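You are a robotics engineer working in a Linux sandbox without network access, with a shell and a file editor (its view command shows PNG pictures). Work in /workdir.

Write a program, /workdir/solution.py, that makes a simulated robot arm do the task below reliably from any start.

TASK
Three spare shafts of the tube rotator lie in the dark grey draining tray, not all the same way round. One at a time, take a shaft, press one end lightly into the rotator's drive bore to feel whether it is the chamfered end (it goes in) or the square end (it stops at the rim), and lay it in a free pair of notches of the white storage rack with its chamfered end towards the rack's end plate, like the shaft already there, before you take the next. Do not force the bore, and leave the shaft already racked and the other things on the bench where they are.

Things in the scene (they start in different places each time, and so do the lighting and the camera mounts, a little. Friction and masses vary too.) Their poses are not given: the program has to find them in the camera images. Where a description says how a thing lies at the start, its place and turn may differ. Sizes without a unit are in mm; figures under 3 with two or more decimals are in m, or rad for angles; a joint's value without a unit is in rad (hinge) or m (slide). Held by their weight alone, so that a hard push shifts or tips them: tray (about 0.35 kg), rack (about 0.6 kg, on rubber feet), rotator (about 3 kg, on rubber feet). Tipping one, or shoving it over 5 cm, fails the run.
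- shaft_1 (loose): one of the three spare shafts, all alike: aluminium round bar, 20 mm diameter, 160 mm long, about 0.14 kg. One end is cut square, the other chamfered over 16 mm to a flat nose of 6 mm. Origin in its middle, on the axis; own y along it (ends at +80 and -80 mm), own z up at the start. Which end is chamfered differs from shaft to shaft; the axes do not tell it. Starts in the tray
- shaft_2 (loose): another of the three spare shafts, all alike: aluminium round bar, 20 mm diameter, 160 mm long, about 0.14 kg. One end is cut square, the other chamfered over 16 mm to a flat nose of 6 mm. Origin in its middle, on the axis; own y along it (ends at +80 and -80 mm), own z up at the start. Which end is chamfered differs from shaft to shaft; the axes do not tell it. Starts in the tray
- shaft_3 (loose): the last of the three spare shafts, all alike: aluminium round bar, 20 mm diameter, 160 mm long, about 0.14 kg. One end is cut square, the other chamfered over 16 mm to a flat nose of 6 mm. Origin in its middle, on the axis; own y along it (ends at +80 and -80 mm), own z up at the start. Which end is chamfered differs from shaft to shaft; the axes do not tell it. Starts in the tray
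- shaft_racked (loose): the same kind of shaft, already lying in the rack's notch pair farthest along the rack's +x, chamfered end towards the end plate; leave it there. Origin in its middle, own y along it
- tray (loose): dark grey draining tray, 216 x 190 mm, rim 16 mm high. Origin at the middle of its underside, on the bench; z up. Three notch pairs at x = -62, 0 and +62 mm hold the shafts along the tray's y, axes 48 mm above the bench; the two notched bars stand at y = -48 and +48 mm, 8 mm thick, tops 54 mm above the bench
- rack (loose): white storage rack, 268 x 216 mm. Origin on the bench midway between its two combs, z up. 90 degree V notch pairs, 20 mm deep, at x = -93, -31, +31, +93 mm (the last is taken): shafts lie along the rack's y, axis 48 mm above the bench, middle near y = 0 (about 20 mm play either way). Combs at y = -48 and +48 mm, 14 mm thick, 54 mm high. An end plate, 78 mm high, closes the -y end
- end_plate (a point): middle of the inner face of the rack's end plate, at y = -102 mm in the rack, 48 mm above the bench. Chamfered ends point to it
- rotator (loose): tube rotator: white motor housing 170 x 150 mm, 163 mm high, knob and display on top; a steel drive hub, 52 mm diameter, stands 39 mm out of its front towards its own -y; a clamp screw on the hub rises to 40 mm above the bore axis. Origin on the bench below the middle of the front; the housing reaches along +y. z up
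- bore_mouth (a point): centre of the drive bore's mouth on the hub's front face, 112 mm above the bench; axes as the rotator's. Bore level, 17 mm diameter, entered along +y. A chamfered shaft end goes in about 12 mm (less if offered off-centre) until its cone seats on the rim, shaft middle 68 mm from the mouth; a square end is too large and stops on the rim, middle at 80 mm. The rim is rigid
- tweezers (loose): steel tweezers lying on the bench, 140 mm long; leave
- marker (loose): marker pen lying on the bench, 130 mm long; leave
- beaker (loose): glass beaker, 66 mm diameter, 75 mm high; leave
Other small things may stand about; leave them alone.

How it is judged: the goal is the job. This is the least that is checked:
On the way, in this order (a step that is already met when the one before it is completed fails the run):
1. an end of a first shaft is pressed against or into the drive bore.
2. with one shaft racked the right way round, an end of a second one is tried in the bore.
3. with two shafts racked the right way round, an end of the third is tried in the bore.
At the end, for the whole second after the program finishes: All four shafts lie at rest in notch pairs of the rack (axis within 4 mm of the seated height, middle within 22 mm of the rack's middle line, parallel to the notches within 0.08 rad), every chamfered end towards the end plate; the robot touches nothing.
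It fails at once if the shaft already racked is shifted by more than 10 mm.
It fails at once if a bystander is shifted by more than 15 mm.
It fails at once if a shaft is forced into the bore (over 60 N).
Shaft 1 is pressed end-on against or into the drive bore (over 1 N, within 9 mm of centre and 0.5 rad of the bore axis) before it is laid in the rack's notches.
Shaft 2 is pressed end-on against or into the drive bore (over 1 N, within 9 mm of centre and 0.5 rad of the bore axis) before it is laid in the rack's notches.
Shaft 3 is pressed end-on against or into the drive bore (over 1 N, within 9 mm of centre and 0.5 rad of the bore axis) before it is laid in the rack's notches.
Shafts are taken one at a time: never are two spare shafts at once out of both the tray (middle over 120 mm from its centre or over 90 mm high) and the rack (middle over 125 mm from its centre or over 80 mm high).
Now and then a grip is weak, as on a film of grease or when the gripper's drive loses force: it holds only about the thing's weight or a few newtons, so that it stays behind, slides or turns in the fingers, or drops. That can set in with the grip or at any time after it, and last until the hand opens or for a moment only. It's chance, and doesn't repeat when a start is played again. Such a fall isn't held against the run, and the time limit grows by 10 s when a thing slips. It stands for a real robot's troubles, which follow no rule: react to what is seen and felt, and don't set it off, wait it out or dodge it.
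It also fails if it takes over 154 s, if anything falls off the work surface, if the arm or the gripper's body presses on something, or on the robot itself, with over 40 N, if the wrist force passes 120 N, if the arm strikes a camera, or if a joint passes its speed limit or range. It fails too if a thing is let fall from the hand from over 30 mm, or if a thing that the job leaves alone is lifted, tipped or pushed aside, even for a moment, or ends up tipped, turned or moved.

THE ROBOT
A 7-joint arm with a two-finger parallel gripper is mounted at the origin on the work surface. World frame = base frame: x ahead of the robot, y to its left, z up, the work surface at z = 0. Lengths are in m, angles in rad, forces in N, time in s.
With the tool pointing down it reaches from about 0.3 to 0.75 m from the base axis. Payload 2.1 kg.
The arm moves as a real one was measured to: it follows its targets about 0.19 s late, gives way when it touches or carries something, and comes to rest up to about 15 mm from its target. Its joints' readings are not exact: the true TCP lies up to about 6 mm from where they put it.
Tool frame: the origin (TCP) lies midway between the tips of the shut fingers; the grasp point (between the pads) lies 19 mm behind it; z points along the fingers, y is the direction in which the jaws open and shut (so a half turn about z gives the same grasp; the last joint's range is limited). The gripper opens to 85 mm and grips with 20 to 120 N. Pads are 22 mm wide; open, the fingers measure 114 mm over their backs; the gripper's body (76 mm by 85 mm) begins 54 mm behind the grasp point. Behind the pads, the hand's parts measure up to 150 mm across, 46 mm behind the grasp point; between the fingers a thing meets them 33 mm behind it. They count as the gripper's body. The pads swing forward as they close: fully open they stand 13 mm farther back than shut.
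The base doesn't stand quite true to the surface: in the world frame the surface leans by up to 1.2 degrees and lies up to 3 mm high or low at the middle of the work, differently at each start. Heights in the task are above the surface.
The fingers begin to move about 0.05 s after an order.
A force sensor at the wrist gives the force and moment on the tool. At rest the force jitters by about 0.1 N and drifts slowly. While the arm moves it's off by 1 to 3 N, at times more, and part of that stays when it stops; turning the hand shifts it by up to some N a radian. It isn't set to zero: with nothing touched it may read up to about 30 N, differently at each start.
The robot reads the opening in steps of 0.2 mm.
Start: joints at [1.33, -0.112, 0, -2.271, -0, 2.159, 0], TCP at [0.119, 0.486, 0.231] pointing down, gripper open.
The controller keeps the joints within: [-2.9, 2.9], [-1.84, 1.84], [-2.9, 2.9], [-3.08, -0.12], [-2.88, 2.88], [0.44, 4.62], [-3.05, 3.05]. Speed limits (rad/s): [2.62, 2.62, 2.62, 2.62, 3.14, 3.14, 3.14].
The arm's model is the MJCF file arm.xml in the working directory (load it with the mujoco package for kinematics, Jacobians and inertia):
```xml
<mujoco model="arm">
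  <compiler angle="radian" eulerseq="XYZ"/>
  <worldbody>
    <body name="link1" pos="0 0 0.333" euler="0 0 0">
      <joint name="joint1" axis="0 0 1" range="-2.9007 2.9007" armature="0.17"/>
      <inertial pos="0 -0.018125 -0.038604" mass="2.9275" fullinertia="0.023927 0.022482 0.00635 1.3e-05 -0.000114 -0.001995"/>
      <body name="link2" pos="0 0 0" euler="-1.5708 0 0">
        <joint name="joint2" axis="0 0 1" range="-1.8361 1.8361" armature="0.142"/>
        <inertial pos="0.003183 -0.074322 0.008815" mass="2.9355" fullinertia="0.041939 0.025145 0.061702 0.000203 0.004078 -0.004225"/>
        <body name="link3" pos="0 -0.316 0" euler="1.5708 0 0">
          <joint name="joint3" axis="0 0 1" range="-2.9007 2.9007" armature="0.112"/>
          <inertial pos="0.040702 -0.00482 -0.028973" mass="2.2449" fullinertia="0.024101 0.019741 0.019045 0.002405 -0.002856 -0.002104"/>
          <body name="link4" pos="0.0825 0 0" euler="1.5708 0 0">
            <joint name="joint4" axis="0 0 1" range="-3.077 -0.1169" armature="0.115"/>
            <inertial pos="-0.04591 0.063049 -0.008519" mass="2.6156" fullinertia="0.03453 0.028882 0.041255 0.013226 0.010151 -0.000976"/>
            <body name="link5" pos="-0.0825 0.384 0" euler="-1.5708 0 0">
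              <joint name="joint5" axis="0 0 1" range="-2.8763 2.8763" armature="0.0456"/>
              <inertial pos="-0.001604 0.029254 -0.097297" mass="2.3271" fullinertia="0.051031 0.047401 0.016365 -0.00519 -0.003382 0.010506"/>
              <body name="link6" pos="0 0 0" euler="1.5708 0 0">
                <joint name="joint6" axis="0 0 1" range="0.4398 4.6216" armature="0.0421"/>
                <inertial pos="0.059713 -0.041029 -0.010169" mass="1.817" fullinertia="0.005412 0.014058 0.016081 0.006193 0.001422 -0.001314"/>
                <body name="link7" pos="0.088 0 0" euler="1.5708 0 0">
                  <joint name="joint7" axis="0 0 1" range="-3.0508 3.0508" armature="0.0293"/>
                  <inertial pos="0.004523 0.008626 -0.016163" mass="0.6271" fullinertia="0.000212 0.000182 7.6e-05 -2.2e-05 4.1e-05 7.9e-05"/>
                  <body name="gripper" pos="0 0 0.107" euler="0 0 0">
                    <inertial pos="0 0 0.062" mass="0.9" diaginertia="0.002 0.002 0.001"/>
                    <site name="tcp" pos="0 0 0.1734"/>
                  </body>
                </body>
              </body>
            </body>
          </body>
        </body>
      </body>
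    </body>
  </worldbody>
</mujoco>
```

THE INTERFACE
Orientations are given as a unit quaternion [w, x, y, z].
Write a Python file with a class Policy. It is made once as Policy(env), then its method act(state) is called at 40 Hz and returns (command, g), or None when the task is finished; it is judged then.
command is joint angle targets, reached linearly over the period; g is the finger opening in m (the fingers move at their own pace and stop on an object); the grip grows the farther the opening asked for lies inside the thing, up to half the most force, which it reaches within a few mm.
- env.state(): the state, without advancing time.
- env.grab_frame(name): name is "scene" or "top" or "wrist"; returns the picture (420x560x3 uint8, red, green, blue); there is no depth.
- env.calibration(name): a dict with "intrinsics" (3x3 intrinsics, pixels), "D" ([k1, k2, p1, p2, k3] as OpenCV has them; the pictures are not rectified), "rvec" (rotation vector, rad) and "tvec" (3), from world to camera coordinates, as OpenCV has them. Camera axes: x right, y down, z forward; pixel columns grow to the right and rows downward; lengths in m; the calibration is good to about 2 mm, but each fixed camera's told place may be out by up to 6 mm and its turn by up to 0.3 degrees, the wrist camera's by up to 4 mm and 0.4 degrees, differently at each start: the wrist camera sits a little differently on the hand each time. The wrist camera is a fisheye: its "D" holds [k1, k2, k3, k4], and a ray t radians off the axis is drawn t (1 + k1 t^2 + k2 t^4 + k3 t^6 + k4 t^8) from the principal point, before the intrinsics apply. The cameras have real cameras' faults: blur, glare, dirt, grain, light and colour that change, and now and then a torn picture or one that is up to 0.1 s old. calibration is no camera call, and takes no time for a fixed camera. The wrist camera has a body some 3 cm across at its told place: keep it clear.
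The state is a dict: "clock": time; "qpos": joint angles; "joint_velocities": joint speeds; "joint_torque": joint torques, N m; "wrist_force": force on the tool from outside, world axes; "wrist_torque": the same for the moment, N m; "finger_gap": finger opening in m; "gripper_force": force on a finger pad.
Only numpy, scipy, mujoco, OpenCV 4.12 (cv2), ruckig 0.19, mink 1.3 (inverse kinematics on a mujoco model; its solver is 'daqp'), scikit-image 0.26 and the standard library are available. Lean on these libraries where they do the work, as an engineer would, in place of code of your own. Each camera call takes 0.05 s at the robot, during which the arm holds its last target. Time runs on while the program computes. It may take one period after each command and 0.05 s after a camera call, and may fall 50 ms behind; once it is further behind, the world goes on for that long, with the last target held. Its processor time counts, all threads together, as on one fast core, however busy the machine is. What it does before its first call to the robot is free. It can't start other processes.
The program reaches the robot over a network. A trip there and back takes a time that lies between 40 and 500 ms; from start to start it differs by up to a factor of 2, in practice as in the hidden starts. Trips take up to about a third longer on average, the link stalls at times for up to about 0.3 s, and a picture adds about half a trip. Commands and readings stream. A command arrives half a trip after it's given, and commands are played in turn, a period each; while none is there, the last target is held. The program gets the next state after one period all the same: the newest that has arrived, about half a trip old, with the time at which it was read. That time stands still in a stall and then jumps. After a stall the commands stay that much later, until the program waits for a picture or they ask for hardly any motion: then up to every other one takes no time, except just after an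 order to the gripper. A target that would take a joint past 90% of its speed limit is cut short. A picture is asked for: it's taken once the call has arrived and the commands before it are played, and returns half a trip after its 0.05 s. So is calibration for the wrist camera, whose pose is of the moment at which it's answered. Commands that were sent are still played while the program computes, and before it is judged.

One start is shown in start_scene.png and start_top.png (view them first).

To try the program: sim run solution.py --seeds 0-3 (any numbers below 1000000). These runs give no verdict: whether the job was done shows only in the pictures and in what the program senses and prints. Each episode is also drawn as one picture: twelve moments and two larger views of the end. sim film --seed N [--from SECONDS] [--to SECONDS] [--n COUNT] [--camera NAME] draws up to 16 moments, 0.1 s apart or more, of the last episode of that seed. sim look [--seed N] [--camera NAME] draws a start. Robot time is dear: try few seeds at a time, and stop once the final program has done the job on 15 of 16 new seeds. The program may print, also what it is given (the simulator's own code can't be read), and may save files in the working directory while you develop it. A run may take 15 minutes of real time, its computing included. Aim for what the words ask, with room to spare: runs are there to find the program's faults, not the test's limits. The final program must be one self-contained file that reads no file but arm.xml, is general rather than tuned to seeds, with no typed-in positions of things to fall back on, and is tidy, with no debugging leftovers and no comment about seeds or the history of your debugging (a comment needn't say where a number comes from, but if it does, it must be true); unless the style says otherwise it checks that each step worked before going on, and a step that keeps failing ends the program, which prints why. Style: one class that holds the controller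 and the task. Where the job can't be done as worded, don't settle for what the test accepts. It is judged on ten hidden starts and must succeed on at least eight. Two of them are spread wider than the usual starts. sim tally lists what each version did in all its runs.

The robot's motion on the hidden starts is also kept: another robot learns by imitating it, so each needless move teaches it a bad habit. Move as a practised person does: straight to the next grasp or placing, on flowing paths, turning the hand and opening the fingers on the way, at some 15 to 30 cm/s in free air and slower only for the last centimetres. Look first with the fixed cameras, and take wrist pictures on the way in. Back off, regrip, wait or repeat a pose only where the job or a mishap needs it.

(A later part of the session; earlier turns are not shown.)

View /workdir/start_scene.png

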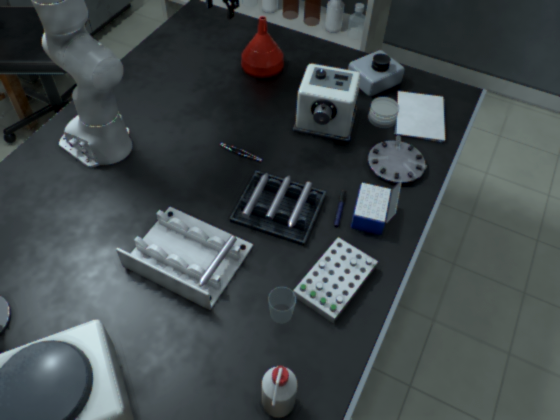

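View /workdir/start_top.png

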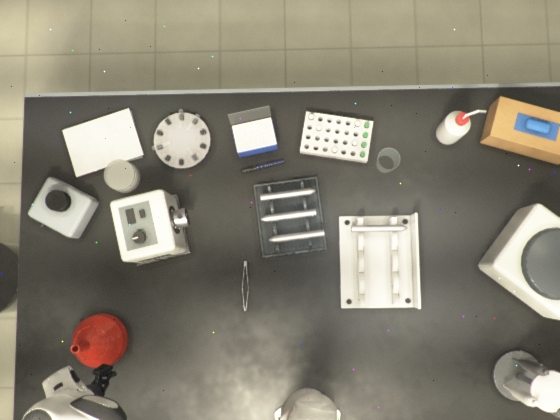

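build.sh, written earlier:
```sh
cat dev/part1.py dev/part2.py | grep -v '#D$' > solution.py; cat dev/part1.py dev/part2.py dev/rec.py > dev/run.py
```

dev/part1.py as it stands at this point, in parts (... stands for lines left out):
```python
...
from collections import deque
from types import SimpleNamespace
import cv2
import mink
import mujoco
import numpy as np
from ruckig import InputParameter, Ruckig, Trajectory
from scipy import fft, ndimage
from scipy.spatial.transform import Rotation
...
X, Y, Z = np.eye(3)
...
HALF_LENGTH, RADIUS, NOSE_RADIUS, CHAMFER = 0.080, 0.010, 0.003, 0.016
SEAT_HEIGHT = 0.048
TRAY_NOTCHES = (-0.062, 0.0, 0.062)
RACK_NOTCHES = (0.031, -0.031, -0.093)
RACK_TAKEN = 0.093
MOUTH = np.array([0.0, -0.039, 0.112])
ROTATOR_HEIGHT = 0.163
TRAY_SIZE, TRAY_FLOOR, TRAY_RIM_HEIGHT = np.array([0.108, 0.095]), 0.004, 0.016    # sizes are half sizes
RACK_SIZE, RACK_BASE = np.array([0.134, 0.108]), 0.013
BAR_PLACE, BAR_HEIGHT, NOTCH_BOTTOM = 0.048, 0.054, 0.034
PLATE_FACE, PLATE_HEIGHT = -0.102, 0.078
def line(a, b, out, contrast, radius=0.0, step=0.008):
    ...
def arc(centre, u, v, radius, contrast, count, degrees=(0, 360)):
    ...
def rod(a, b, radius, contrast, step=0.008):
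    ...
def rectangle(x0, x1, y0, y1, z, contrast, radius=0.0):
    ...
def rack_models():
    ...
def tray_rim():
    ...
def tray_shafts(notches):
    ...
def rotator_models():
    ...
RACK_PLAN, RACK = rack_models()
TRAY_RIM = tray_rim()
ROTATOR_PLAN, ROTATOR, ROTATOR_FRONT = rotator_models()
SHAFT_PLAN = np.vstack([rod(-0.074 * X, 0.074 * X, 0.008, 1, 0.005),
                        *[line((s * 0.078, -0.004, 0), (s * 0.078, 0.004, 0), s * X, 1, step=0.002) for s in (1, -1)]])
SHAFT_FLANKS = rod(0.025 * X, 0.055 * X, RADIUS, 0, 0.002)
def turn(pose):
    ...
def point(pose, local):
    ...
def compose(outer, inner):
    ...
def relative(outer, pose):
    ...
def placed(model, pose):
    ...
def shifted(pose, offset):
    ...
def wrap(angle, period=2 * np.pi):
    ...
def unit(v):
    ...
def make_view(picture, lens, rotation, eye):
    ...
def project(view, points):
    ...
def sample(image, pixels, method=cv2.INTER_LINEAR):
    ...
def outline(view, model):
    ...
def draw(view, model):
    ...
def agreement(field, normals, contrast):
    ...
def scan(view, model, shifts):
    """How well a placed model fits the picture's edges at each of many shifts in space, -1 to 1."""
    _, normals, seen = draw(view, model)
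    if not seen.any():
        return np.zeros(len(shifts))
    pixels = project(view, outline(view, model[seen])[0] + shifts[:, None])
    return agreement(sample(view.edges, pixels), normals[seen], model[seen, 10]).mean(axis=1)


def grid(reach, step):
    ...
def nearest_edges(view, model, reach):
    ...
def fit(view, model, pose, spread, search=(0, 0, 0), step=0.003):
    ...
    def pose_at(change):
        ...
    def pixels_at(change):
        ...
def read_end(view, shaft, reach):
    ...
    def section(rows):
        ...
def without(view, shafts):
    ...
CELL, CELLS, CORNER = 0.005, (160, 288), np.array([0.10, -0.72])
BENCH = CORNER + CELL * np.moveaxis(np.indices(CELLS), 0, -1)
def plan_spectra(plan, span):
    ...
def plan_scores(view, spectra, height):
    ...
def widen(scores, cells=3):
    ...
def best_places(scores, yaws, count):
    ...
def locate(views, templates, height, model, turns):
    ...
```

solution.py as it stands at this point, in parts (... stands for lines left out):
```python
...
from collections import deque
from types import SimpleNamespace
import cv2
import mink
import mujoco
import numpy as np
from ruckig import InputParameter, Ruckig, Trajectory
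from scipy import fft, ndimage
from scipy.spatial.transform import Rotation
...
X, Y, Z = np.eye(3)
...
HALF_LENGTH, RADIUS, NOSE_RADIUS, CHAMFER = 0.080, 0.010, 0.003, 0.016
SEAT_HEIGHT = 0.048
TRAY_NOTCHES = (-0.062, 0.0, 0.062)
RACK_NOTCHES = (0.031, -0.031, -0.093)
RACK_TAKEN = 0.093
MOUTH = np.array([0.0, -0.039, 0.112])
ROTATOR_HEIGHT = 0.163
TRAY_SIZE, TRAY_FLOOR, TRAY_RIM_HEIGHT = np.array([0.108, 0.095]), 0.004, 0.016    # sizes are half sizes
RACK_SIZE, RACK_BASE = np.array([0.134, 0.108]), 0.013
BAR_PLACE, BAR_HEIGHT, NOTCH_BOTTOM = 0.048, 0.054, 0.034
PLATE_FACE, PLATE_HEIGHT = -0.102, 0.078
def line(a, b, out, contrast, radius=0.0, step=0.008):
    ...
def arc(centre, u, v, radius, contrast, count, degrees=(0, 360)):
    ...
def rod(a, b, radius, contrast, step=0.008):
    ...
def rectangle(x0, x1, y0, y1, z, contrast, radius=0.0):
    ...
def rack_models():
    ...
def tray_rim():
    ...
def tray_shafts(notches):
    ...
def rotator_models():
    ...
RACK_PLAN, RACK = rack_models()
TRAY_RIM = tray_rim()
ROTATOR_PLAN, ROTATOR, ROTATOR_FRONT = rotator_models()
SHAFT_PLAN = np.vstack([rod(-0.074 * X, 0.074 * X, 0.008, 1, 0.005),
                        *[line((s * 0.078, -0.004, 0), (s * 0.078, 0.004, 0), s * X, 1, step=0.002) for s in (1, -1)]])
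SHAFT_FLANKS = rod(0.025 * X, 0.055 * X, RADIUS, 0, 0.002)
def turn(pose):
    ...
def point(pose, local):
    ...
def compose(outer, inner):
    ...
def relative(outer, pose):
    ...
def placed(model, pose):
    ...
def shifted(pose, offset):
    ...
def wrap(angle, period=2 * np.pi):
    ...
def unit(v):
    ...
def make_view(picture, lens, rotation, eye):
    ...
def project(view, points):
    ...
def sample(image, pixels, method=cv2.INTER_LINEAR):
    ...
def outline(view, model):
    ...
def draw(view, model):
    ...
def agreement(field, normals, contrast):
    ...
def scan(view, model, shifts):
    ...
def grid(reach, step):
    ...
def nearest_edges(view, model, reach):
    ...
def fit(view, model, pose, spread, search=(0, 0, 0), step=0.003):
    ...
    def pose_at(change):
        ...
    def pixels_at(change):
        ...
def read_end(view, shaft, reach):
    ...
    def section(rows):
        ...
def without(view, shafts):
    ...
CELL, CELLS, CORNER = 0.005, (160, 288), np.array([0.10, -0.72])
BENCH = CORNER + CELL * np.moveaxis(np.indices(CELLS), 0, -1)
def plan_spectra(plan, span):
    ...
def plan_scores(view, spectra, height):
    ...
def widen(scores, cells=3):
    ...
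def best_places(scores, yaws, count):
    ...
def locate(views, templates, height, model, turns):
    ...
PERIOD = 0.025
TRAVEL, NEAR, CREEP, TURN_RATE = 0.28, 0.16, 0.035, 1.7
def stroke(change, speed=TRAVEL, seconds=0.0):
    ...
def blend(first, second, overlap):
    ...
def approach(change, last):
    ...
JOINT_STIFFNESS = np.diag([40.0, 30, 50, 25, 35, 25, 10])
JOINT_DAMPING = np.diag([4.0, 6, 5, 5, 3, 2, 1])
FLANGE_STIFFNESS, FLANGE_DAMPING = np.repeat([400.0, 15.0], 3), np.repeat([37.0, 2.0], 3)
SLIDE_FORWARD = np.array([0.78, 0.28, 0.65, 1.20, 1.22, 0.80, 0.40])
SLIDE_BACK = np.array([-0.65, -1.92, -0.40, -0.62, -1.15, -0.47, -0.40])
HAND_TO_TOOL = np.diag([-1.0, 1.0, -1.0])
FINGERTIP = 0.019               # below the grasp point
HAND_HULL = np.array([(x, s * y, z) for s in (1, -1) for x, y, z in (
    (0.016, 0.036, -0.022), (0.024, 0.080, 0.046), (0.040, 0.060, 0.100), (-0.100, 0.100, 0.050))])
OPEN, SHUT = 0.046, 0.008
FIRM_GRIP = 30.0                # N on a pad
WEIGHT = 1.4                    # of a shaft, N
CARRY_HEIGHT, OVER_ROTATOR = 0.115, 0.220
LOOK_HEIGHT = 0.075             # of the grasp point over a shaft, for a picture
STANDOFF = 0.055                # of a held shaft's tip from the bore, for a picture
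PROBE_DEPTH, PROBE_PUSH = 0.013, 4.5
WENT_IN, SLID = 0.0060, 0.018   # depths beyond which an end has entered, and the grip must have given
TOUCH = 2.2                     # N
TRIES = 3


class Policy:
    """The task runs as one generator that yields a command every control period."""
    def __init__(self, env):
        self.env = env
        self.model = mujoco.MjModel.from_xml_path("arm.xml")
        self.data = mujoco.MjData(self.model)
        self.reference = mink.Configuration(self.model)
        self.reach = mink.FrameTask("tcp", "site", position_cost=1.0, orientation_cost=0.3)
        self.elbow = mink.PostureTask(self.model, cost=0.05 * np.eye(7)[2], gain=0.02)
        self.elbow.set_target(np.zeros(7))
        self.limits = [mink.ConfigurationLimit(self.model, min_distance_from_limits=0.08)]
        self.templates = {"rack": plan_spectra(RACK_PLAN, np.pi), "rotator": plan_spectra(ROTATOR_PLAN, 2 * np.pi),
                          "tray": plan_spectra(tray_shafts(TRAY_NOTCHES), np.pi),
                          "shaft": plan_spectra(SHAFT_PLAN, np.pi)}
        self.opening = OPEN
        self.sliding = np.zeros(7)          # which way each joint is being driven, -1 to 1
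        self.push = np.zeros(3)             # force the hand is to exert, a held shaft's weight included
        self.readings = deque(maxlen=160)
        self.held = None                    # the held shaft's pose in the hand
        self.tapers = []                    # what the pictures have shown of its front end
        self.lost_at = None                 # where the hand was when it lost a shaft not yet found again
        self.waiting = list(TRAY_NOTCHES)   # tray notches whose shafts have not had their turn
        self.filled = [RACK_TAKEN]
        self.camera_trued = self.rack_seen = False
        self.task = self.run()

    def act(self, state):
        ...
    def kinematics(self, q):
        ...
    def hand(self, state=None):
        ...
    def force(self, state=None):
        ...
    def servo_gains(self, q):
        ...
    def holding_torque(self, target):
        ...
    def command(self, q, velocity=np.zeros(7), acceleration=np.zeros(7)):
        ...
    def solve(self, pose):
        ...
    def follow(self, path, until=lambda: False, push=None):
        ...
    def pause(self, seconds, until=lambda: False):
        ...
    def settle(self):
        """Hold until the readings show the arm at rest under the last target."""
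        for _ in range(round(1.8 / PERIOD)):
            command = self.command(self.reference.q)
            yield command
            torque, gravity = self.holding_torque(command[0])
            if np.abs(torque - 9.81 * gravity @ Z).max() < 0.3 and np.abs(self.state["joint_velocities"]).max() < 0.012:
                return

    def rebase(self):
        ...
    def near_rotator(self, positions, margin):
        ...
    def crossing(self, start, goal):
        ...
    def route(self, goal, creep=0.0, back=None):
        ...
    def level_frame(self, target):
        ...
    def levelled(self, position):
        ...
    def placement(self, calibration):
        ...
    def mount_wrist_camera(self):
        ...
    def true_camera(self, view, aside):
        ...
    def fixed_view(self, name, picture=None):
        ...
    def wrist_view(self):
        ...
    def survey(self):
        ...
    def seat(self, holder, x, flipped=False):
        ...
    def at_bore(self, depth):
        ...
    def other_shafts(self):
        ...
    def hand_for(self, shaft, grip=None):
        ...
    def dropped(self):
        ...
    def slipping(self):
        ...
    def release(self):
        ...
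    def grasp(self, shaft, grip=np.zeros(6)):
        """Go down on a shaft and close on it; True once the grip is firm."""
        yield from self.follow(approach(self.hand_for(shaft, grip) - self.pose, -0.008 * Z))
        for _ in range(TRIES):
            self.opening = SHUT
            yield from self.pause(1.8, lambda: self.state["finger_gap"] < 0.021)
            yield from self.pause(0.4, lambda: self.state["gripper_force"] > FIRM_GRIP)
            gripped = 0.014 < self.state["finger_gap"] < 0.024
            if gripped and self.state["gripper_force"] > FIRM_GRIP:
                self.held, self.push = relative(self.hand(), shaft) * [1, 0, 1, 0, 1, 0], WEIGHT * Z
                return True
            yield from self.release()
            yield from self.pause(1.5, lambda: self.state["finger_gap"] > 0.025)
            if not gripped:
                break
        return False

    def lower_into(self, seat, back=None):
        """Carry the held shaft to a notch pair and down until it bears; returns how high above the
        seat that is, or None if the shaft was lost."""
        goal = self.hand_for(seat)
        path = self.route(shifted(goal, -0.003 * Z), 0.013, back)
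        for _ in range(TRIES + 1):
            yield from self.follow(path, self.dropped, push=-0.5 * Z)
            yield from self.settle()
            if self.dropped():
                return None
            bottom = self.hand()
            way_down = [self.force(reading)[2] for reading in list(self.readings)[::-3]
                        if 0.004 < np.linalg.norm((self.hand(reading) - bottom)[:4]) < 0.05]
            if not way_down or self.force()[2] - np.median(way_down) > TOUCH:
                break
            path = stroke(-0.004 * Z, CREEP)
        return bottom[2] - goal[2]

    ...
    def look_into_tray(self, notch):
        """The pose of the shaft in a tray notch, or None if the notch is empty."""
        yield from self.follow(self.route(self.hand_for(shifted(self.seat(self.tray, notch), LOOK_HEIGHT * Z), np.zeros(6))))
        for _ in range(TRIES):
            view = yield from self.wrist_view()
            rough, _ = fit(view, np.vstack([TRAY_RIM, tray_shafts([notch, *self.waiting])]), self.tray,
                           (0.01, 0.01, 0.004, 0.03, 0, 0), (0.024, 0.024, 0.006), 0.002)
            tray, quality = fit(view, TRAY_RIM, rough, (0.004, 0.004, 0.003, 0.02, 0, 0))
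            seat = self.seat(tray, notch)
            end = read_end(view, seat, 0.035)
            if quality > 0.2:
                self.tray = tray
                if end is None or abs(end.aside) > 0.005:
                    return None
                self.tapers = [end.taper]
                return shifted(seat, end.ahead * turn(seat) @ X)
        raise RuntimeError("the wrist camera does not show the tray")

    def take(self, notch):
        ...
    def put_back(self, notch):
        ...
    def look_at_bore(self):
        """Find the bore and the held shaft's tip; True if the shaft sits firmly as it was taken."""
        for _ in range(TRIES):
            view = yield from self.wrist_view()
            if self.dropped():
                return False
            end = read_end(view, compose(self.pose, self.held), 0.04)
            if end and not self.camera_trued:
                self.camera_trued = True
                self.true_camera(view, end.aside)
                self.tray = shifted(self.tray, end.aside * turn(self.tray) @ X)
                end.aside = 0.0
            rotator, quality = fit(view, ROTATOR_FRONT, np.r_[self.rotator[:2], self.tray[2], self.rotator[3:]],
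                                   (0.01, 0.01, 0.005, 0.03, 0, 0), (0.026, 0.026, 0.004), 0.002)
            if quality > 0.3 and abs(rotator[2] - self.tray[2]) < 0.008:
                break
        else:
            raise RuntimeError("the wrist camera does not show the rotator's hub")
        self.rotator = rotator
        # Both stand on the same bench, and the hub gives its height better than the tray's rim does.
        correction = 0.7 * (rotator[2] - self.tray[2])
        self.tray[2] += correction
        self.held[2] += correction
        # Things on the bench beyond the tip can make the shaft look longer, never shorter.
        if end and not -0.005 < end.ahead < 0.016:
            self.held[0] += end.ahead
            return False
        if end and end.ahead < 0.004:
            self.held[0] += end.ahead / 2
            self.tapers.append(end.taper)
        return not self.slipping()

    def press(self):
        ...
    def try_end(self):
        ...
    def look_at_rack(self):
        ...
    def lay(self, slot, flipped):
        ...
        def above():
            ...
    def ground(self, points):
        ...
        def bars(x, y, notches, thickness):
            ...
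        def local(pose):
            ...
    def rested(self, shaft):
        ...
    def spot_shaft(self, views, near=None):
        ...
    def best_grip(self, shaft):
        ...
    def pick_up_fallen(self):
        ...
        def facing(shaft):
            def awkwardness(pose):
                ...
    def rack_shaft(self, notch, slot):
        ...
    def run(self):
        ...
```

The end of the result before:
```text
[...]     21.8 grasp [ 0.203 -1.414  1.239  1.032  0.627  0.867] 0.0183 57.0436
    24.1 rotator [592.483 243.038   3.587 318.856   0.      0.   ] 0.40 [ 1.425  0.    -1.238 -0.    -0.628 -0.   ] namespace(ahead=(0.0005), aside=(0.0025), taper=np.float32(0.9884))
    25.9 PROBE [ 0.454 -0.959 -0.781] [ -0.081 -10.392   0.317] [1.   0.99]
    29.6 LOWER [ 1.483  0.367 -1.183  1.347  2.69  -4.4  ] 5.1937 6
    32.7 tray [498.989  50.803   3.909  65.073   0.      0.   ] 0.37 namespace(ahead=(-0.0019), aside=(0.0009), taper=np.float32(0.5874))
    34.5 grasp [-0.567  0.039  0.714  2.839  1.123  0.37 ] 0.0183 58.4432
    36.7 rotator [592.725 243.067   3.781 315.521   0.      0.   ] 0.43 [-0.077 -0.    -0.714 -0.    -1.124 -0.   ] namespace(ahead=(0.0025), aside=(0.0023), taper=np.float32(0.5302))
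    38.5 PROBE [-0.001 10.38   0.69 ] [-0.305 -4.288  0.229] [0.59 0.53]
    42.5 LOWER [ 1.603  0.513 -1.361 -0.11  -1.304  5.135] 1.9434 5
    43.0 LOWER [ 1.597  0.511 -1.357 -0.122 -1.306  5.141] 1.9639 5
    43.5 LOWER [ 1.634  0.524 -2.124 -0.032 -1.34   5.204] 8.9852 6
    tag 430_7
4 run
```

```bash
cd /workdir; python - <<'E'
def sub(f,*pairs):
    s=open(f).read()
    for a,b in pairs:
        assert s.count(a)==1,(a,s.count(a)); s=s.replace(a,b)
    open(f,'w').write(s)
open('dev/sub.py','w').write('''def sub(f,*pairs):
    s=open(f).read()
    for a,b in pairs:
        assert s.count(a)==1,(a,s.count(a)); s=s.replace(a,b)
    open(f,'w').write(s)
''')
sub('dev/part2.py',
('''        for _ in range(round(1.8 / PERIOD)):
            command = self.command(self.reference.q)
            yield command
            torque, gravity = self.holding_torque(command[0])
            if np.abs(torque - 9.81 * gravity @ Z).max() < 0.3 and np.abs(self.state["joint_velocities"]).max() < 0.012:
                return
''','''        restless = self.state["clock"]
        for _ in range(round(1.8 / PERIOD)):
            command = self.command(self.reference.q)
            yield command
            torque, gravity = self.holding_torque(command[0])
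            if np.abs(torque - 9.81 * gravity @ Z).max() > 0.3 or np.abs(self.state["joint_velocities"]).max() > 0.015:
                restless, calm = self.state["clock"], set()
            calm.add(self.state["clock"])
            if len(calm) > 4:
                return
'''.replace('        restless = self.state["clock"]\n','        calm = set()\n').replace('restless, calm = self.state["clock"], set()','calm.clear()')),
('PROBE_PUSH = 0.013, 4.5','PROBE_PUSH = 0.0115, 4.5'),('0.0060, 0.018 ','0.005, 0.0165 '),
('shifted(goal, -0.003 * Z), 0.013','shifted(goal, -0.005 * Z), 0.014'),
('''(0.01, 0.01, 0.004, 0.03, 0, 0), (0.024, 0.024, 0.006), 0.002)
            tray, quality = fit(view, TRAY_RIM, rough, (0.004, 0.004, 0.003, 0.02, 0, 0))''','''(0.01, 0.01, unsure, 0.03, 0, 0), (0.024, 0.024, 2 * unsure), 0.002)
            tray, quality = fit(view, TRAY_RIM, rough, (0.004, 0.004, unsure, 0.02, 0, 0))'''),
('''        for _ in range(TRIES):
            view = yield from self.wrist_view()
            rough''','''        unsure = 0.0 if self.hub_seen else 0.003        # of the bench's height
        for _ in range(TRIES):
            view = yield from self.wrist_view()
            rough'''),
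('abs(end.aside) > 0.005','abs(end.aside) > 0.008'),
('end.ahead * turn(seat) @ X)','turn(seat) @ [end.ahead, end.aside / 2, 0])'),
('self.camera_trued = self.rack_seen = False','self.hub_seen = self.rack_seen = False'),
('''            if end and not self.camera_trued:
                self.camera_trued = True
''','''            if end and not self.hub_seen:
'''),
('        self.rotator = rotator\n','        self.rotator, self.hub_seen = rotator, True\n'),
('correction = 0.7 * (','correction = 0.8 * ('),
)
sub('dev/part1.py',
('''    _, normals, seen = draw(view, model)
    if not seen.any():''','''    _, normals, seen = draw(view, model)
    seen[np.flatnonzero(seen)[1::2]] = len(shifts) < 500
    if not seen.any():'''))
E
cat > dev/drop.py <<'E'


_Rec = Policy
class Policy(_Rec):
    n = 0; since = None; done = 0; count = 0
    def act(s, st):
        r = super().act(st)
        if r is None or not s.pics: return r
        if not hasattr(s, 'plan'):
            g = np.random.default_rng(int(abs(s.pics[0]['eye'][0]) * 1e6) + SALT)
            s.plan = (g.integers(3), g.choice([g.uniform(.3, 1.6), g.uniform(1.6, 4), g.uniform(4, 7.5)])); print('PLAN', s.plan)
        if s.held is not None and len(s.filled) - 1 == s.plan[0] and not s.done: s.count += 1
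        if s.count * .025 > s.plan[1] and s.done < 12:
            s.done += 1
            return r[0], 0.023
        return r
E
cat >> dev/build.sh <<'E'
(cat dev/run.py; echo "SALT=${1:-0}"; cat dev/drop.py) > dev/rundrop.py
E
cat > dev/go.sh <<'E'
sim run $1 --seeds $2 | sed 's/np.float64//g; s/np.float32//g; s/namespace//; s/\([0-9]\.[0-9]\{4\}\)[0-9]*/\1/g; s/  */ /g' | cut -c1-190 > dev/last.txt
E
sh dev/build.sh; sh dev/go.sh dev/rundrop.py 20-27; grep -v "survey\|flanks" dev/last.txt
```

```text
seed 20: ran (111.18 s, 1.4 s of it while the program computed)
 peaks (forces smoothed over 0.04 s; joint_speed as a share of its limit): {'wrist_N': 27.18, 'joint_speed': 0.66}
 printed:
 PLAN (np.int64(2), (6.5026))
 5.9 tray [488.76 -31.37 -0.514 156.851 0. 0. ] 0.53 (ahead=(-0.0104), aside=(0.0014), taper=(0.9881))
 7.8 grasp [-0.095 0.161 1.16 0.699 -0.338 -1.002] 0.0183 59.4902
 put back
 11.3 LOWER [ 1.93 -0.459 6.237 1.703 1.8 -7.338] 8.9293 30
 13.4 tray [489.338 -31.685 -0.855 158.984 0. 0. ] 0.49 (ahead=(4.1633e-17), aside=(0.0016), taper=(0.8874))
 15.2 grasp [ 0.433 0.127 1.267 1.494 -0.319 -1.628] 0.0183 58.5028
 17.7 rotator [505.898 302.953 -0.513 -32.812 0. 0. ] 0.79 [-0.056 0. -1.267 -0. 0.321 0. ] (ahead=(0.0040), aside=0.0, taper=(1.0769))
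 19.9 PROBE [-0.31 -4.293 -1.033] [ -0.196 -11.056 1.163] [0.89]
 23.6 rack [ 442.085 -372.145 1.445 235.53 0. 0. ] 0.83
 25.7 LOWER [ 2.111 0.006 -0.408 3.963 4.942 -4.101] 3.7542 7
 29.2 tray [488.188 -31.769 -0.582 155.913 0. 0. ] 0.55 (ahead=(-0.0134), aside=(0.0009), taper=(0.6835))
 31.1 grasp [-0.068 0.469 0.967 0.845 -0.868 -0.636] 0.0183 58.4687
 33.8 rotator [504.894 302.875 -0.251 -33.64 0. 0. ] 0.76 [-0.474 0. -0.966 -0. 0.868 0. ] (ahead=(0.0040), aside=(0.0006), taper=(0.5176))
 35.8 PROBE [-0.295 8.174 0.154] [-0.211 -4.224 0.532] [0.68]
 40.5 LOWER [ 2.296 0.975 -0.239 -7.073 -2.295 3.806] 5.5849 6
 44.9 tray [486.186 -31.981 -0.317 152.243 0. 0. ] 0.52 (ahead=(0.0010), aside=(0.0001), taper=(0.6074))
 46.8 grasp [-0.414 0.944 1.098 1.903 -1.159 -0.2 ] 0.0183 58.5130
 49.4 rotator [504.863 302.93 -0.385 -33.31 0. 0. ] 0.79 [-0.997 -0. -1.096 -0. 1.16 0. ] (ahead=(0.0070), aside=(0.0004), taper=(0.5397))
 51.3 PROBE [-0.265 5.268 0.089] [-0.064 -6.589 0.911] [0.61]
 55.9 dropped [ 0.354 -0.395 0.076 4.936 -0.007 0.004]
 58.4 spotted [ 0.27 -0.335 0.045 2.723 0.454 0. ] 1.0179
 63.0 closer [ 0.29 -0.37 0.01 1.78 0. 0. ] 0.4977
 fallen [ 0.292 -0.369 0.01 1.807 0. 0. ] [ 0.012 0. -0.024 0. 0. 0. ]
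 66.4 grasp [ 0.841 0.933 1.606 1.999 2.439 -0.941] 0.0080 0.0
 69.5 spotted [ 0.36 -0.4 0.054 1.78 -0.035 0. ] 1.1626
 73.1 closer [ 0.33 -0.42 0.064 1.78 0. 0. ] 0.4617
 fallen [ 0.333 -0.42 0.064 1.8 0. 0. ] [0 0 0 0 0 0]
 76.3 grasp [ 0.886 2.096 4.539 3.631 -3.512 1.612] 0.0080 0.0267
 79.6 spotted [ 0.49 -0.075 0.063 0.105 -0.017 0. ] 0.9616
 84.4 closer [ 0.48 -0.07 0.039 0.209 0.332 0. ] 0.6141
 fallen [ 0.474 -0.072 0.014 3.285 -0. 0. ] [ 0. 0. -0.061 0. 0. 0. ]
 87.6 grasp [ 1.323 0.665 1.689 0.985 4.892 -0.985] 0.0080 0.7420
 90.6 spotted [ 0.37 -0.425 0.056 1.885 0.419 0. ] 0.9992
 95.4 closer [ 0.34 -0.415 0.062 1.78 0. 0. ] 0.5625
 fallen [ 0.34 -0.413 0.062 1.817 0. 0. ] [0 0 0 0 0 0]
 98.5 grasp [ 0.879 3.385 3.669 6.754 -6.522 2.769] 0.0080 0.0
 101.7 spotted [ 0.37 -0.415 0.06 1.885 0.07 0. ] 0.9892
 105.4 closer [ 0.35 -0.415 0.054 1.78 0.017 0. ] 0.5991
 fallen [ 0.348 -0.414 0.056 1.824 -0.017 0. ] [0 0 0 0 0 0]
 108.6 grasp [-0.012 4.498 2.684 9.339 -9.338 1.843] 0.0080 0.0
 Giving up: a shaft could not be taken, tried and racked in six attempts
 tag 425_38
seed 21: ran (83.99 s, 0.58 s of it while the program computed)
 peaks (forces smoothed over 0.04 s; joint_speed as a share of its limit): {'wrist_N': 14.6, 'joint_speed': 0.68}
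 printed:
 PLAN (np.int64(1), (2.1851))
 6.4 tray [591.022 31.046 2.693 -44.617 0. 0. ] 0.37 (ahead=(-0.0079), aside=(0.0002), taper=(0.6119))
 8.4 grasp [-0.655 -0.018 0.902 0.464 -0.524 1.227] 0.0183 58.4182
 put back
 9.8 dropped [0.529 0.025 0.083 1.526 0. 0.002]
 13.2 tray [591.618 31.154 2.514 -44.823 0. 0. ] 0.38 (ahead=(-0.0089), aside=(0.0003), taper=(0.6183))
 15.1 grasp [-0.757 -0.075 0.65 0.097 -0.843 1.375] 0.0183 58.4333
 17.4 rotator [489.892 223.786 1.726 179.496 0. 0. ] 0.62 [ 0.109 -0. -0.649 -0. 0.843 -0. ] (ahead=(0.0015), aside=0.0, taper=(0.6410))
 19.2 PROBE [ 1.5 8.854 -0.408] [-0.818 -4.773 1.592] [0.62 0.64]
 23.0 rack [ 460.8 -257.89 4.215 6175.467 0. 0. ] 0.73
 25.1 LOWER [ 0.885 1.425 -1.444 0.327 2.102 3.409] 7.3928 7
 29.4 tray [590.81 31.021 1.884 -47.478 0. 0. ] 0.39 (ahead=(-0.0069), aside=(-0.0007), taper=(0.9176))
 31.3 grasp [-0.416 0.11 1.403 0.132 -0.488 1.361] 0.0183 58.4896
 33.7 rotator [489.8 223.86 1.408 181.68 0. 0. ] 0.65 [-0.09 -0. -1.402 -0. 0.488 -0. ] (ahead=(0.0025), aside=(-1.7665e-05), taper=(0.8986))
 35.9 dropped [ 0.509 0.125 0.116 1.764 -0.001 -0.002]
 put back
 38.4 spotted [0.53 0.145 0.037 1.466 0.332 0. ] 0.9879
 44.2 closer [0.535 0.125 0.038 1.571 0.349 0. ] 0.6505
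 fallen [ 0.534 0.125 0.036 4.654 -0.314 0. ] [-0.012 0. 0. 0. 0. 0. ]
 47.1 grasp [ 0.239 0.278 0.952 -0.821 5.818 1.708] 0.0184 58.2632
 put back
 51.8 LOWER [ 0.283 0.374 4.58 2.098 -1.597 -2.876] 7.6866 5
 54.2 tray [591.542 30.996 1.503 -47.998 0. 0. ] 0.37 (ahead=(-0.0104), aside=(1.6126e-06), taper=(0.6101))
 56.0 grasp [-0.715 0.027 0.651 0.493 -0.716 0.976] 0.0183 58.4320
 58.4 rotator [489.784 223.863 1.476 180.459 0. 0. ] 0.65 [ 0.007 -0. -0.65 -0. 0.715 -0. ] (ahead=(0.0010), aside=(-2.6877e-06), taper=(0.7131))
 60.4 PROBE [ 1.315 8.935 -0.129] [-0.435 -4.92 0.018] [0.61 0.71]
 64.9 LOWER [ 1.038 1.186 -2.59 0.93 1.486 3.523] 6.6593 6
 69.2 tray [589.747 30.966 1.482 -52.756 0. 0. ] 0.42 (ahead=(0.0045), aside=(-0.0011), taper=(0.5252))
 71.1 grasp [-1.079 -0.672 0.602 0.8 -0.907 1.229] 0.0183 58.4346
 73.8 rotator [489.782 223.903 1.322 180.855 0. 0. ] 0.67 [ 0.727 -0. -0.601 -0. 0.906 -0. ] (ahead=(0.0005), aside=(0.0004), taper=(0.6550))
 75.9 PROBE [1.12 8.946 0.03 ] [ 1.289 -4.311 -0.582] [0.53 0.66]
 80.2 LOWER [ 0.859 1.132 -3.506 1.547 0.869 2.835] 5.1222 9
 tag 424_38
seed 22: ran (77.36 s, 0.54 s of it while the program computed)
 peaks (forces smoothed over 0.04 s; joint_speed as a share of its limit): {'wrist_N': 11.3, 'joint_speed': 0.69}
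 printed:
 PLAN (np.int64(2), (2.0995))
 6.3 tray [ 547.067 -63.534 -2.702 6329.437 0. 0. ] 0.58 (ahead=(-0.0034), aside=(-0.0004), taper=(0.5084))
 8.4 grasp [-0.393 0.624 1.305 0.7 -0.669 0.405] 0.0183 60.0595
 11.2 rotator [ 429.319 232.146 -4.126 5857.95 0. 0. ] 0.71 [-0.643 -0. -1.305 -0. 0.669 -0. ] (ahead=(0.0030), aside=0.0, taper=(0.4657))
 13.3 PROBE [ 0.26 12.368 0.561] [-0.416 -2.707 -0.179] [0.51 0.47]
 17.6 rack [ 456.246 -313.907 -1.729 183.711 0. 0. ] 0.76
 19.6 LOWER [ 2.362 0.802 -0.406 1.891 -1.637 5.085] 4.7520 7
 24.2 tray [ 546.579 -63.348 -3.841 6326.062 0. 0. ] 0.57 (ahead=(-0.0089), aside=(-0.0011), taper=(0.8831))
 26.0 grasp [-0.501 0.709 0.813 0.878 -1.199 -0.228] 0.0184 58.4115
 28.9 rotator [ 429.1 232.318 -4.138 5856.479 0. 0. ] 0.70 [-0.732 -0. -0.812 -0. 1.199 0. ] (ahead=(0.0025), aside=(1.4837e-05), taper=(1.0013))
 31.0 PROBE [-0.395 -1.67 -3.291] [ -0.172 -10.989 2.383] [0.88 1. ]
 35.1 LOWER [ 2.523 0.701 -1.702 2.924 3.237 -5.153] 5.5596 6
 38.6 tray [ 545.452 -63.307 -4.079 6324.492 0. 0. ] 0.52 (ahead=(-0.0079), aside=(-0.0015), taper=(0.5067))
 40.4 grasp [-0.807 0.381 0.801 1.622 0.246 0.136] 0.0184 58.4232
 43.6 rotator [ 429.116 232.571 -4.276 5854.468 0. 0. ] 0.67 [-0.416 -0. -0.801 -0. -0.246 -0. ] (ahead=(0.0030), aside=(0.0006), taper=(0.4596))
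 put back
 44.6 dropped [0.37 0.067 0.115 1.168 0.002 0.003]
 48.5 spotted [0.35 0.07 0.006 1.152 0. 0. ] 2.0756
 53.1 closer [0.355 0.06 0.006 1.152 0. 0. ] 0.8829
 fallen [0.354 0.055 0.006 1.138 0. 0. ] [ 0. 0. -0.011 0. 0. 0. ]
 55.8 grasp [ 4.094 -0.51 3.205 -1.891 -4.918 -6.382] 0.0179 60.1390
 put back
 59.5 LOWER [ 0.11 -0.406 3.758 1.608 3.214 -3.956] 6.3853 6
 61.5 tray [ 544.17 -63.378 -4.236 6323.294 0. 0. ] 0.51 (ahead=(0.0120), aside=(-0.0013), taper=(0.5746))
 63.4 grasp [-0.338 -0.792 2.007 0.936 -0.281 0.537] 0.0184 60.5157
 66.4 rotator [ 429.211 232.349 -4.238 5855.908 0. 0. ] 0.70 [ 0.776 -0. -2.007 -0. 0.281 -0. ] (ahead=(0.0020), aside=(0.0003), taper=(0.4693))
 68.6 PROBE [ 0.321 11.131 -0.206] [ 0.921 -4.499 0.24 ] [0.57 0.47]
 73.5 LOWER [ 2.209 1.238 -2.275 1.416 -1.015 4.188] 4.5609 8
 tag 397_10
seed 23: ran (49.18 s, 1.36 s of it while the program computed)
 peaks (forces smoothed over 0.04 s; joint_speed as a share of its limit): {'wrist_N': 24.19, 'joint_speed': 0.46}
 printed:
 PLAN (np.int64(0), (0.8204))
 4.9 tray [518.608 -17.852 4.988 140.081 0. 0. ] 0.67 (ahead=(0.0005), aside=(0.0011), taper=(0.5338))
 6.6 grasp [-0.249 0.143 0.916 0.654 -0.593 -0.557] 0.0181 58.4908
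 put back
 8.4 dropped [ 0.544 0.056 0.121 1.655 0. -0.008]
 11.8 spotted [ 0.465 0.01 0.059 1.78 -0.489 0. ] 0.8770
 15.1 closer [ 0.47 0.015 0.063 1.676 -0.524 0. ] 0.4774
 fallen [ 0.467 0.013 0.063 1.678 -0.524 0. ] [0.012 0. 0. 0. 0. 0. ]
 17.9 grasp [ -3.817 -0.165 2.541 -15.164 -10.328 9.463] 0.0080 0.0
 21.3 spotted [0.295 0.1 0.015 0. 0. 0. ] 0.7636
 24.7 closer [0.26 0.12 0.015 2.618 0. 0. ] 0.1935
 26.9 tray [530.68 -16.017 6.087 106.148 0. 0. ] 0.58 None
 28.8 spotted [0.28 0.07 0.016 0. 0. 0. ] 0.8567
 32.2 closer [0.25 0.095 0.016 2.827 0. 0. ] 0.1872
 34.4 tray [530.097 -16.004 4.527 107.087 0. 0. ] 0.60 None
 36.3 spotted [0.295 0.07 0.015 0. 0. 0. ] 0.8658
 39.7 closer [0.265 0.095 0.015 2.827 0. 0. ] 0.1876
 42.2 tray [530.076 -15.829 4.54 106.213 0. 0. ] 0.60 None
 44.1 spotted [0.295 0.07 0.015 0. 0. 0. ] 0.8534
 47.6 closer [0.26 0.09 0.015 2.723 0. 0. ] 0.1979
 Giving up: a shaft could not be taken, tried and racked in six attempts
 tag 414_24
seed 24: ran (78.81 s, 0.64 s of it while the program computed)
 peaks (forces smoothed over 0.04 s; joint_speed as a share of its limit): {'wrist_N': 10.76, 'joint_speed': 0.69}
 printed:
 PLAN (np.int64(0), (3.8415))
 5.2 tray [ 551.688 -78.107 -0.869 6044.151 0. 0. ] 0.76 (ahead=(-0.0114), aside=(0.0005), taper=(0.5146))
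 6.9 grasp [ 0.143 0.091 1.159 0.943 -0.058 -0.62 ] 0.0183 58.4534
 9.3 rotator [ 493.707 244.609 -3.409 5822.024 0. 0. ] 0.66 [-0.123 0. -1.159 -0. 0.059 0. ] (ahead=(0.0035), aside=0.0, taper=(0.4920))
 11.2 PROBE [ 0.392 10.627 0.375] [ 0.194 -4.992 0.503] [0.51 0.49]
 12.2 dropped [ 0.427 0.107 0.114 1.112 -0.001 0. ]
 14.7 spotted [0.43 0.13 0.007 1.047 0. 0. ] 2.2567
 17.8 closer [0.44 0.13 0.007 1.047 0. 0. ] 0.8767
 fallen [0.437 0.122 0.007 1.089 0. 0. ] [ 0. 0. -0.011 0. 0. 0. ]
 20.3 grasp [ 4.033 -1.941 3.106 -3.559 -3.87 -4.956] 0.0181 49.7770
 put back
 21.1 dropped [ 0.439 0.12 0.041 1.088 -0.001 -0.001]
 24.5 spotted [0.435 0.125 0.007 1.047 0. 0. ] 2.2676
 27.1 closer [0.445 0.125 0.007 1.047 0. 0. ] 0.8990
 fallen [0.442 0.119 0.007 1.069 0. 0. ] [ 0. 0. -0.011 0. 0. 0. ]
 29.7 grasp [ 4.476 -2.538 3.277 -4.586 -4.578 -6.151] 0.0177 61.6935
 put back
 32.8 LOWER [-0.665 -0.888 6.716 0.265 0.083 1.314] 9.6921 6
 34.6 tray [ 555.877 -78.632 -2.901 6047.987 0. 0. ] 0.71 (ahead=(0.0100), aside=(0.0010), taper=(0.6504))
 36.2 grasp [-0.792 -0.782 1.052 0.617 0.38 1.176] 0.0184 58.5318
 38.6 rotator [ 493.468 244.69 -3.363 5820.244 0. 0. ] 0.66 [ 0.945 -0. -1.051 -0. -0.38 -0. ] (ahead=(0.0035), aside=(0.0006), taper=(0.4612))
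 40.4 PROBE [ 0.646 11.062 0.438] [ 0.11 -4.543 0.082] [0.65 0.46]
 44.4 rack [ 495.133 -343.257 1.209 6162.312 0. 0. ] 0.76
 46.4 LOWER [ 1.835 0.139 -2.279 0.154 -0.715 6.218] 2.6869 8
 50.5 tray [ 556.15 -78.989 -3.271 6047.872 0. 0. ] 0.69 (ahead=(-0.0019), aside=(0.0004), taper=(0.8865))
 52.1 grasp [-1.044 -0.097 0.644 0.166 0.575 1.565] 0.0184 58.3695
 54.8 rotator [ 494.543 244.252 -3.802 5820.164 0. 0. ] 0.67 [ 0.338 -0. -0.642 -0. -0.575 -0. ] (ahead=(0.0030), aside=(-0.0005), taper=(0.9794))
 56.7 PROBE [-0.273 -1.723 -2.423] [ -0.702 -10.932 1.452] [0.89 0.98]
 60.6 LOWER [ 1.195 -0.263 -3.103 1.803 3.202 -3.522] 2.3213 8
 63.7 tray [ 554.701 -78.738 -3.696 6046.732 0. 0. ] 0.69 (ahead=(0.0005), aside=(-0.0006), taper=(0.5191))
 65.4 grasp [-1.05 -0.64 0.556 2.254 1.512 0.89 ] 0.0184 58.4246
 68.2 rotator [ 494.588 244.24 -3.431 5821.761 0. 0. ] 0.66 [ 0.867 -0. -0.554 -0. -1.514 -0. ] (ahead=(0.0030), aside=(-0.0001), taper=(0.4313))
 70.1 PROBE [-0.719 11.424 -0.469] [ 0.865 -4.445 0.405] [0.52 0.43]
 74.7 LOWER [ 1.579 0.153 -3.429 1.818 -1.098 3.887] 2.0151 7
 75.5 LOWER [ 2.419 -0.18 -4.87 2.375 -2.548 5.935] 8.8849 7
 tag 414_41
seed 25: ran (64.96 s, 0.52 s of it while the program computed)
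 peaks (forces smoothed over 0.04 s; joint_speed as a share of its limit): {'wrist_N': 11.59, 'joint_speed': 0.68}
 printed:
 PLAN (np.int64(0), (1.4295))
 5.4 tray [567.455 -83.022 -0.314 215.059 0. 0. ] 0.55 (ahead=(0.0075), aside=(0.0001), taper=(0.6140))
 7.1 grasp [ 0.451 -0.166 1.236 1.417 0.094 -1.794] 0.0183 60.0463
 9.5 rotator [414.613 180.016 0.127 421.46 0. 0. ] 0.87 [ 0.259 0. -1.235 -0. -0.091 0. ] (ahead=(0.0005), aside=0.0, taper=(0.7205))
 put back
 10.2 dropped [ 0.489 0.01 0.116 1.985 0.001 -0.002]
 13.5 spotted [0.46 0.025 0.021 1.885 0.14 0. ] 1.2796
 16.4 closer [0.47 0.015 0.034 1.885 0.297 0. ] 0.6924
 fallen [0.469 0.015 0.035 1.867 0.314 0. ] [0 0 0 0 0 0]
 18.8 grasp [ 0.162 -0.258 1.362 1.42 0.549 0.788] 0.0188 55.1408
 put back
 21.7 LOWER [ 1.465 -0.494 3.631 0.423 2.985 -6.544] 7.0714 5
 23.4 tray [565.18 -83.377 0.039 292.089 0. 0. ] 0.50 (ahead=(0.0180), aside=(0.0007), taper=(0.4444))
 25.0 grasp [ 0.591 0.05 1.183 0.346 -0.263 -2.352] 0.0183 58.4287
 27.2 rotator [414.528 179.877 0.008 417.967 0. 0. ] 0.85 [ 0.122 0. -1.182 -0. 0.264 0. ] (ahead=(-0.0019), aside=(0.0042), taper=(0.6824))
 29.0 PROBE [ 3.222 11.486 0.433] [ 1.545 -4.719 -0.147] [0.44 0.68]
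 32.5 rack [ 435.35 -340.793 1.318 161.776 0. 0. ] 0.68
 34.2 LOWER [-1.654 0.595 -0.054 -1.857 4.724 -0.612] 5.3622 7
 38.4 tray [561.184 -84.625 0.014 301.035 0. 0. ] 0.53 (ahead=(0.0075), aside=(-0.0004), taper=(0.5973))
 40.0 grasp [ 0.075 -0.114 0.974 1.136 -0.214 -1.65 ] 0.0183 58.3593
 42.1 rotator [414.54 179.854 -0.076 419.059 0. 0. ] 0.85 [ 0.131 0. -0.974 -0. 0.216 0. ] (ahead=(0.0015), aside=(0.0039), taper=(0.6380))
 43.9 PROBE [2.947 8.685 0.429] [ 1.354 -5.467 -0.769] [0.6 0.64]
 48.1 LOWER [-1.303 0.497 -0.453 -3.508 3.473 0.426] 3.3233 8
 51.9 tray [556.266 -85.8 -0.058 296.43 0. 0. ] 0.49 (ahead=(-0.0079), aside=(-0.0014), taper=(1.2778))
 53.6 grasp [-0.228 0.6 1.55 1.105 -0.226 -0.891] 0.0184 60.1163
 56.0 rotator [414.464 179.9 -0.423 418.259 0. 0. ] 0.84 [-0.641 -0. -1.55 -0. 0.227 0. ] (ahead=(0.0015), aside=(0.0040), taper=(1.1647))
 57.8 PROBE [ 0.754 -2.174 0.361] [ -0.526 -11.522 -0.585] [1.28 1.16]
 61.7 LOWER [-1.269 -0.223 -1.64 0.317 0.678 0.389] 2.7430 8
 tag 400_5
seed 26: ran (82.89 s, 0.56 s of it while the program computed)
 peaks (forces smoothed over 0.04 s; joint_speed as a share of its limit): {'wrist_N': 11.27, 'joint_speed': 0.66}
 printed:
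 PLAN (np.int64(2), (5.7081))
 5.9 tray [ 515.764 -31.963 -1.43 6328.132 0. 0. ] 0.51 (ahead=(0.0035), aside=(0.0024), taper=(0.8670))
 7.7 grasp [ 0.311 0.113 1.233 0.01 -0.395 -1.396] 0.0183 58.4631
 9.9 rotator [ 513.866 176.282 -2.891 5876.766 0. 0. ] 0.82 [-0.099 0. -1.232 -0. 0.395 0. ] (ahead=(0.0020), aside=0.0, taper=(0.9531))
 12.0 PROBE [-0.725 -2.176 -2.122] [ -0.462 -11.11 1.452] [0.87 0.95]
 15.2 rack [ 421.524 -313.167 -2.256 6190.167 0. 0. ] 0.81
 17.3 LOWER [ 1.952 0.663 0.761 1.904 2.053 -4.725] 9.3342 6
 20.6 tray [ 514.205 -31.043 -2.599 6323.61 0. 0. ] 0.55 (ahead=(0.0090), aside=(0.0009), taper=(0.6361))
 22.4 grasp [-0.2 -0.434 0.926 0.547 -1.18 -0.13 ] 0.0183 59.8039
 put back
 23.4 dropped [ 0.513 -0.023 0.076 1.611 -0.001 -0.001]
 26.3 tray [ 512.82 -31.043 -2.599 6321.093 0. 0. ] 0.56 (ahead=(0.0095), aside=(0.0005), taper=(0.6509))
 28.0 grasp [-0.33 -0.341 0.824 0.695 -1.088 -0.322] 0.0183 59.8771
 30.4 rotator [ 513.106 176.793 -2.833 5874.644 0. 0. ] 0.75 [ 0.327 -0. -0.825 -0. 1.088 0. ] (ahead=(0.0035), aside=(0.0010), taper=(0.5849))
 32.4 PROBE [-0.998 9.519 -0.065] [-1.218 -5.219 1.213] [0.65 0.58]
 37.1 LOWER [ 2.15 0.519 -0.007 0.966 -1.163 4.98 ] 10.3871 7
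 41.1 tray [ 510.213 -30.265 -2.786 6313.904 0. 0. ] 0.51 (ahead=(0.0105), aside=(0.0007), taper=(0.8405))
 42.9 grasp [-0.279 -0.456 1.202 0.577 -1.328 0.067] 0.0183 58.4741
 45.5 rotator [ 513.122 176.892 -2.979 5875.144 0. 0. ] 0.88 [ 0.446 -0. -1.203 -0. 1.328 -0. ] (ahead=(0.0035), aside=(0.0015), taper=(0.6645))
 47.4 PROBE [-0.734 8.528 -0.291] [-0.941 -5.421 1.434] [0.84 0.66]
 49.2 rotator [ 513.145 176.902 -2.918 5873.312 0. 0. ] 0.88 [ 2.196 -0. -1.357 -0. 1.328 -0. ] (ahead=(0.0025), aside=(0.0015), taper=(0.6721))
 51.5 dropped [ 0.393 -0.126 0.118 2.421 0.006 0.001]
 55.0 spotted [ 0.285 -0.115 0.007 2.199 0. 0. ] 2.0576
 59.1 closer [ 0.285 -0.12 0.007 2.199 0. 0. ] 0.9139
 fallen [ 0.286 -0.121 0.007 5.281 0. 0. ] [ 0. 0. -0.011 0. 0. 0. ]
 61.9 grasp [ 0.721 1.071 2.003 2.621 -0.079 1.976] 0.0179 56.9982
 put back
 66.8 LOWER [ 0.292 0.423 1.781 -0.521 -2.057 -2.932] 5.8000 6
 69.0 tray [ 508.648 -30.953 -2.923 6346.53 0. 0. ] 0.54 (ahead=(-0.0059), aside=(0.0014), taper=(0.9879))
 70.8 grasp [-0.495 -0.311 0.836 0.591 0.418 0.05 ] 0.0183 58.4845
 73.4 rotator [ 513.08 176.965 -3.001 5875.602 0. 0. ] 0.86 [ 0.279 -0. -0.836 -0. -0.418 -0. ] (ahead=(0.0015), aside=(0.0021), taper=(1.0121))
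 75.4 PROBE [-0.398 -1.874 -1.903] [ -0.959 -10.838 1.44 ] [0.99 1.01]
 79.4 LOWER [ 1.983 0.013 -0.793 3.2 2.647 -4.816] 9.9107 7
 tag 429_34
seed 27: ran (72.68 s, 0.53 s of it while the program computed)
 peaks (forces smoothed over 0.04 s; joint_speed as a share of its limit): {'wrist_N': 5.77, 'joint_speed': 0.67}
 printed:
 PLAN (np.int64(2), (2.5549))
 5.3 tray [ 529.073 -5.423 -0.431 6103.737 0. 0. ] 0.53 (ahead=(0.0110), aside=(-0.0003), taper=(0.5796))
 7.1 grasp [-1.087 -1.016 0.619 0.453 0.615 2.666] 0.0183 58.6017
 9.1 rotator [ 518.188 216.843 -2.158 6057.787 0. 0. ] 0.73 [ 1.193 -0. -0.616 -0. -0.616 -0. ] (ahead=(0.0030), aside=0.0, taper=(0.4915))
 10.9 PROBE [1.539 9.227 0.786] [ 0.609 -4.326 0.521] [0.58 0.49]
 14.9 rack [ 540.226 -278.836 0.659 6206.408 0. 0. ] 0.83
 16.6 LOWER [ 2.281 0.073 -0.759 -0.178 -0.318 7.514] 5.2987 8
 21.1 tray [ 530.868 -5.556 -1.812 6103.676 0. 0. ] 0.62 (ahead=(-0.0069), aside=(-0.0008), taper=(0.7406))
 22.7 grasp [-1.108 0.177 0.763 0.587 -0.257 2.329] 0.0184 58.4605
 25.0 rotator [ 519.825 216.566 -2.136 6056.106 0. 0. ] 0.70 [ 0.023 -0. -0.76 -0. 0.256 -0. ] (ahead=(0.0025), aside=(-0.0016), taper=(0.5191))
 26.9 PROBE [0.099 9.272 0.137] [-0.011 -5.19 0.455] [0.74 0.52]
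 31.4 LOWER [ 2.308 -0.436 -1.596 0.541 -1.705 6.868] 3.2927 7
 35.6 tray [ 531.166 -5.707 -2.071 6105.013 0. 0. ] 0.58 (ahead=(0.0150), aside=(-0.0020), taper=(0.9094))
 37.5 grasp [-1.785 -0.733 0.263 1.067 -0.311 2.826] 0.0184 58.4687
 39.9 rotator [ 519.838 216.362 -1.765 6055.627 0. 0. ] 0.75 [ 1.036 -0. -0.259 -0. 0.308 -0. ] (ahead=(4.1633e-17), aside=(-0.0020), taper=(1.0021))
 41.8 dropped [ 0.496 0.118 0.114 1.356 -0.004 -0.003]
 put back
 44.1 spotted [0.49 0.125 0.033 1.257 0.332 0. ] 1.1400
 49.5 closer [0.49 0.1 0.032 1.361 0.314 0. ] 0.7338
 fallen [ 0.492 0.101 0.033 4.483 -0.314 0. ] [-0.012 0. 0. 0. 0. 0. ]
 52.2 grasp [ 0.4 0.52 1.018 -0.7 5.738 1.275] 0.0184 60.3850
 put back
 56.7 LOWER [ 1.868 -1.113 0.682 1.347 -0.733 -5.087] 4.9026 6
 58.7 tray [ 533.912 -6.712 -1.826 6091.355 0. 0. ] 0.61 (ahead=(-0.0064), aside=(-0.0018), taper=(0.6293))
 60.4 grasp [-0.988 0.077 1.062 0.511 0.491 1.638] 0.0184 58.5059
 62.9 rotator [ 519.809 216.344 -1.85 6055.139 0. 0. ] 0.74 [ 0.113 -0. -1.06 -0. -0.491 -0. ] (ahead=(0.0030), aside=(-0.0013), taper=(0.4993))
 64.7 PROBE [ 0.095 9.638 -0.059] [ 0.105 -4.541 0.019] [0.63 0.5 ]
 69.2 LOWER [ 2.54 -0.518 -2.196 1.395 -1.571 5.429] 4.7815 7
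 tag 403_37
seed 20 drawn, picture: /workdir/pics/film_45_20.png
seed 21 drawn, picture: /workdir/pics/film_45_21.png
seed 22 drawn, picture: /workdir/pics/film_45_22.png
seed 23 drawn, picture: /workdir/pics/film_45_23.png
seed 24 drawn, picture: /workdir/pics/film_45_24.png
seed 25 drawn, picture: /workdir/pics/film_45_25.png
seed 26 drawn, picture: /workdir/pics/film_45_26.png
seed 27 drawn, picture: /workdir/pics/film_45_27.png
8 run
```

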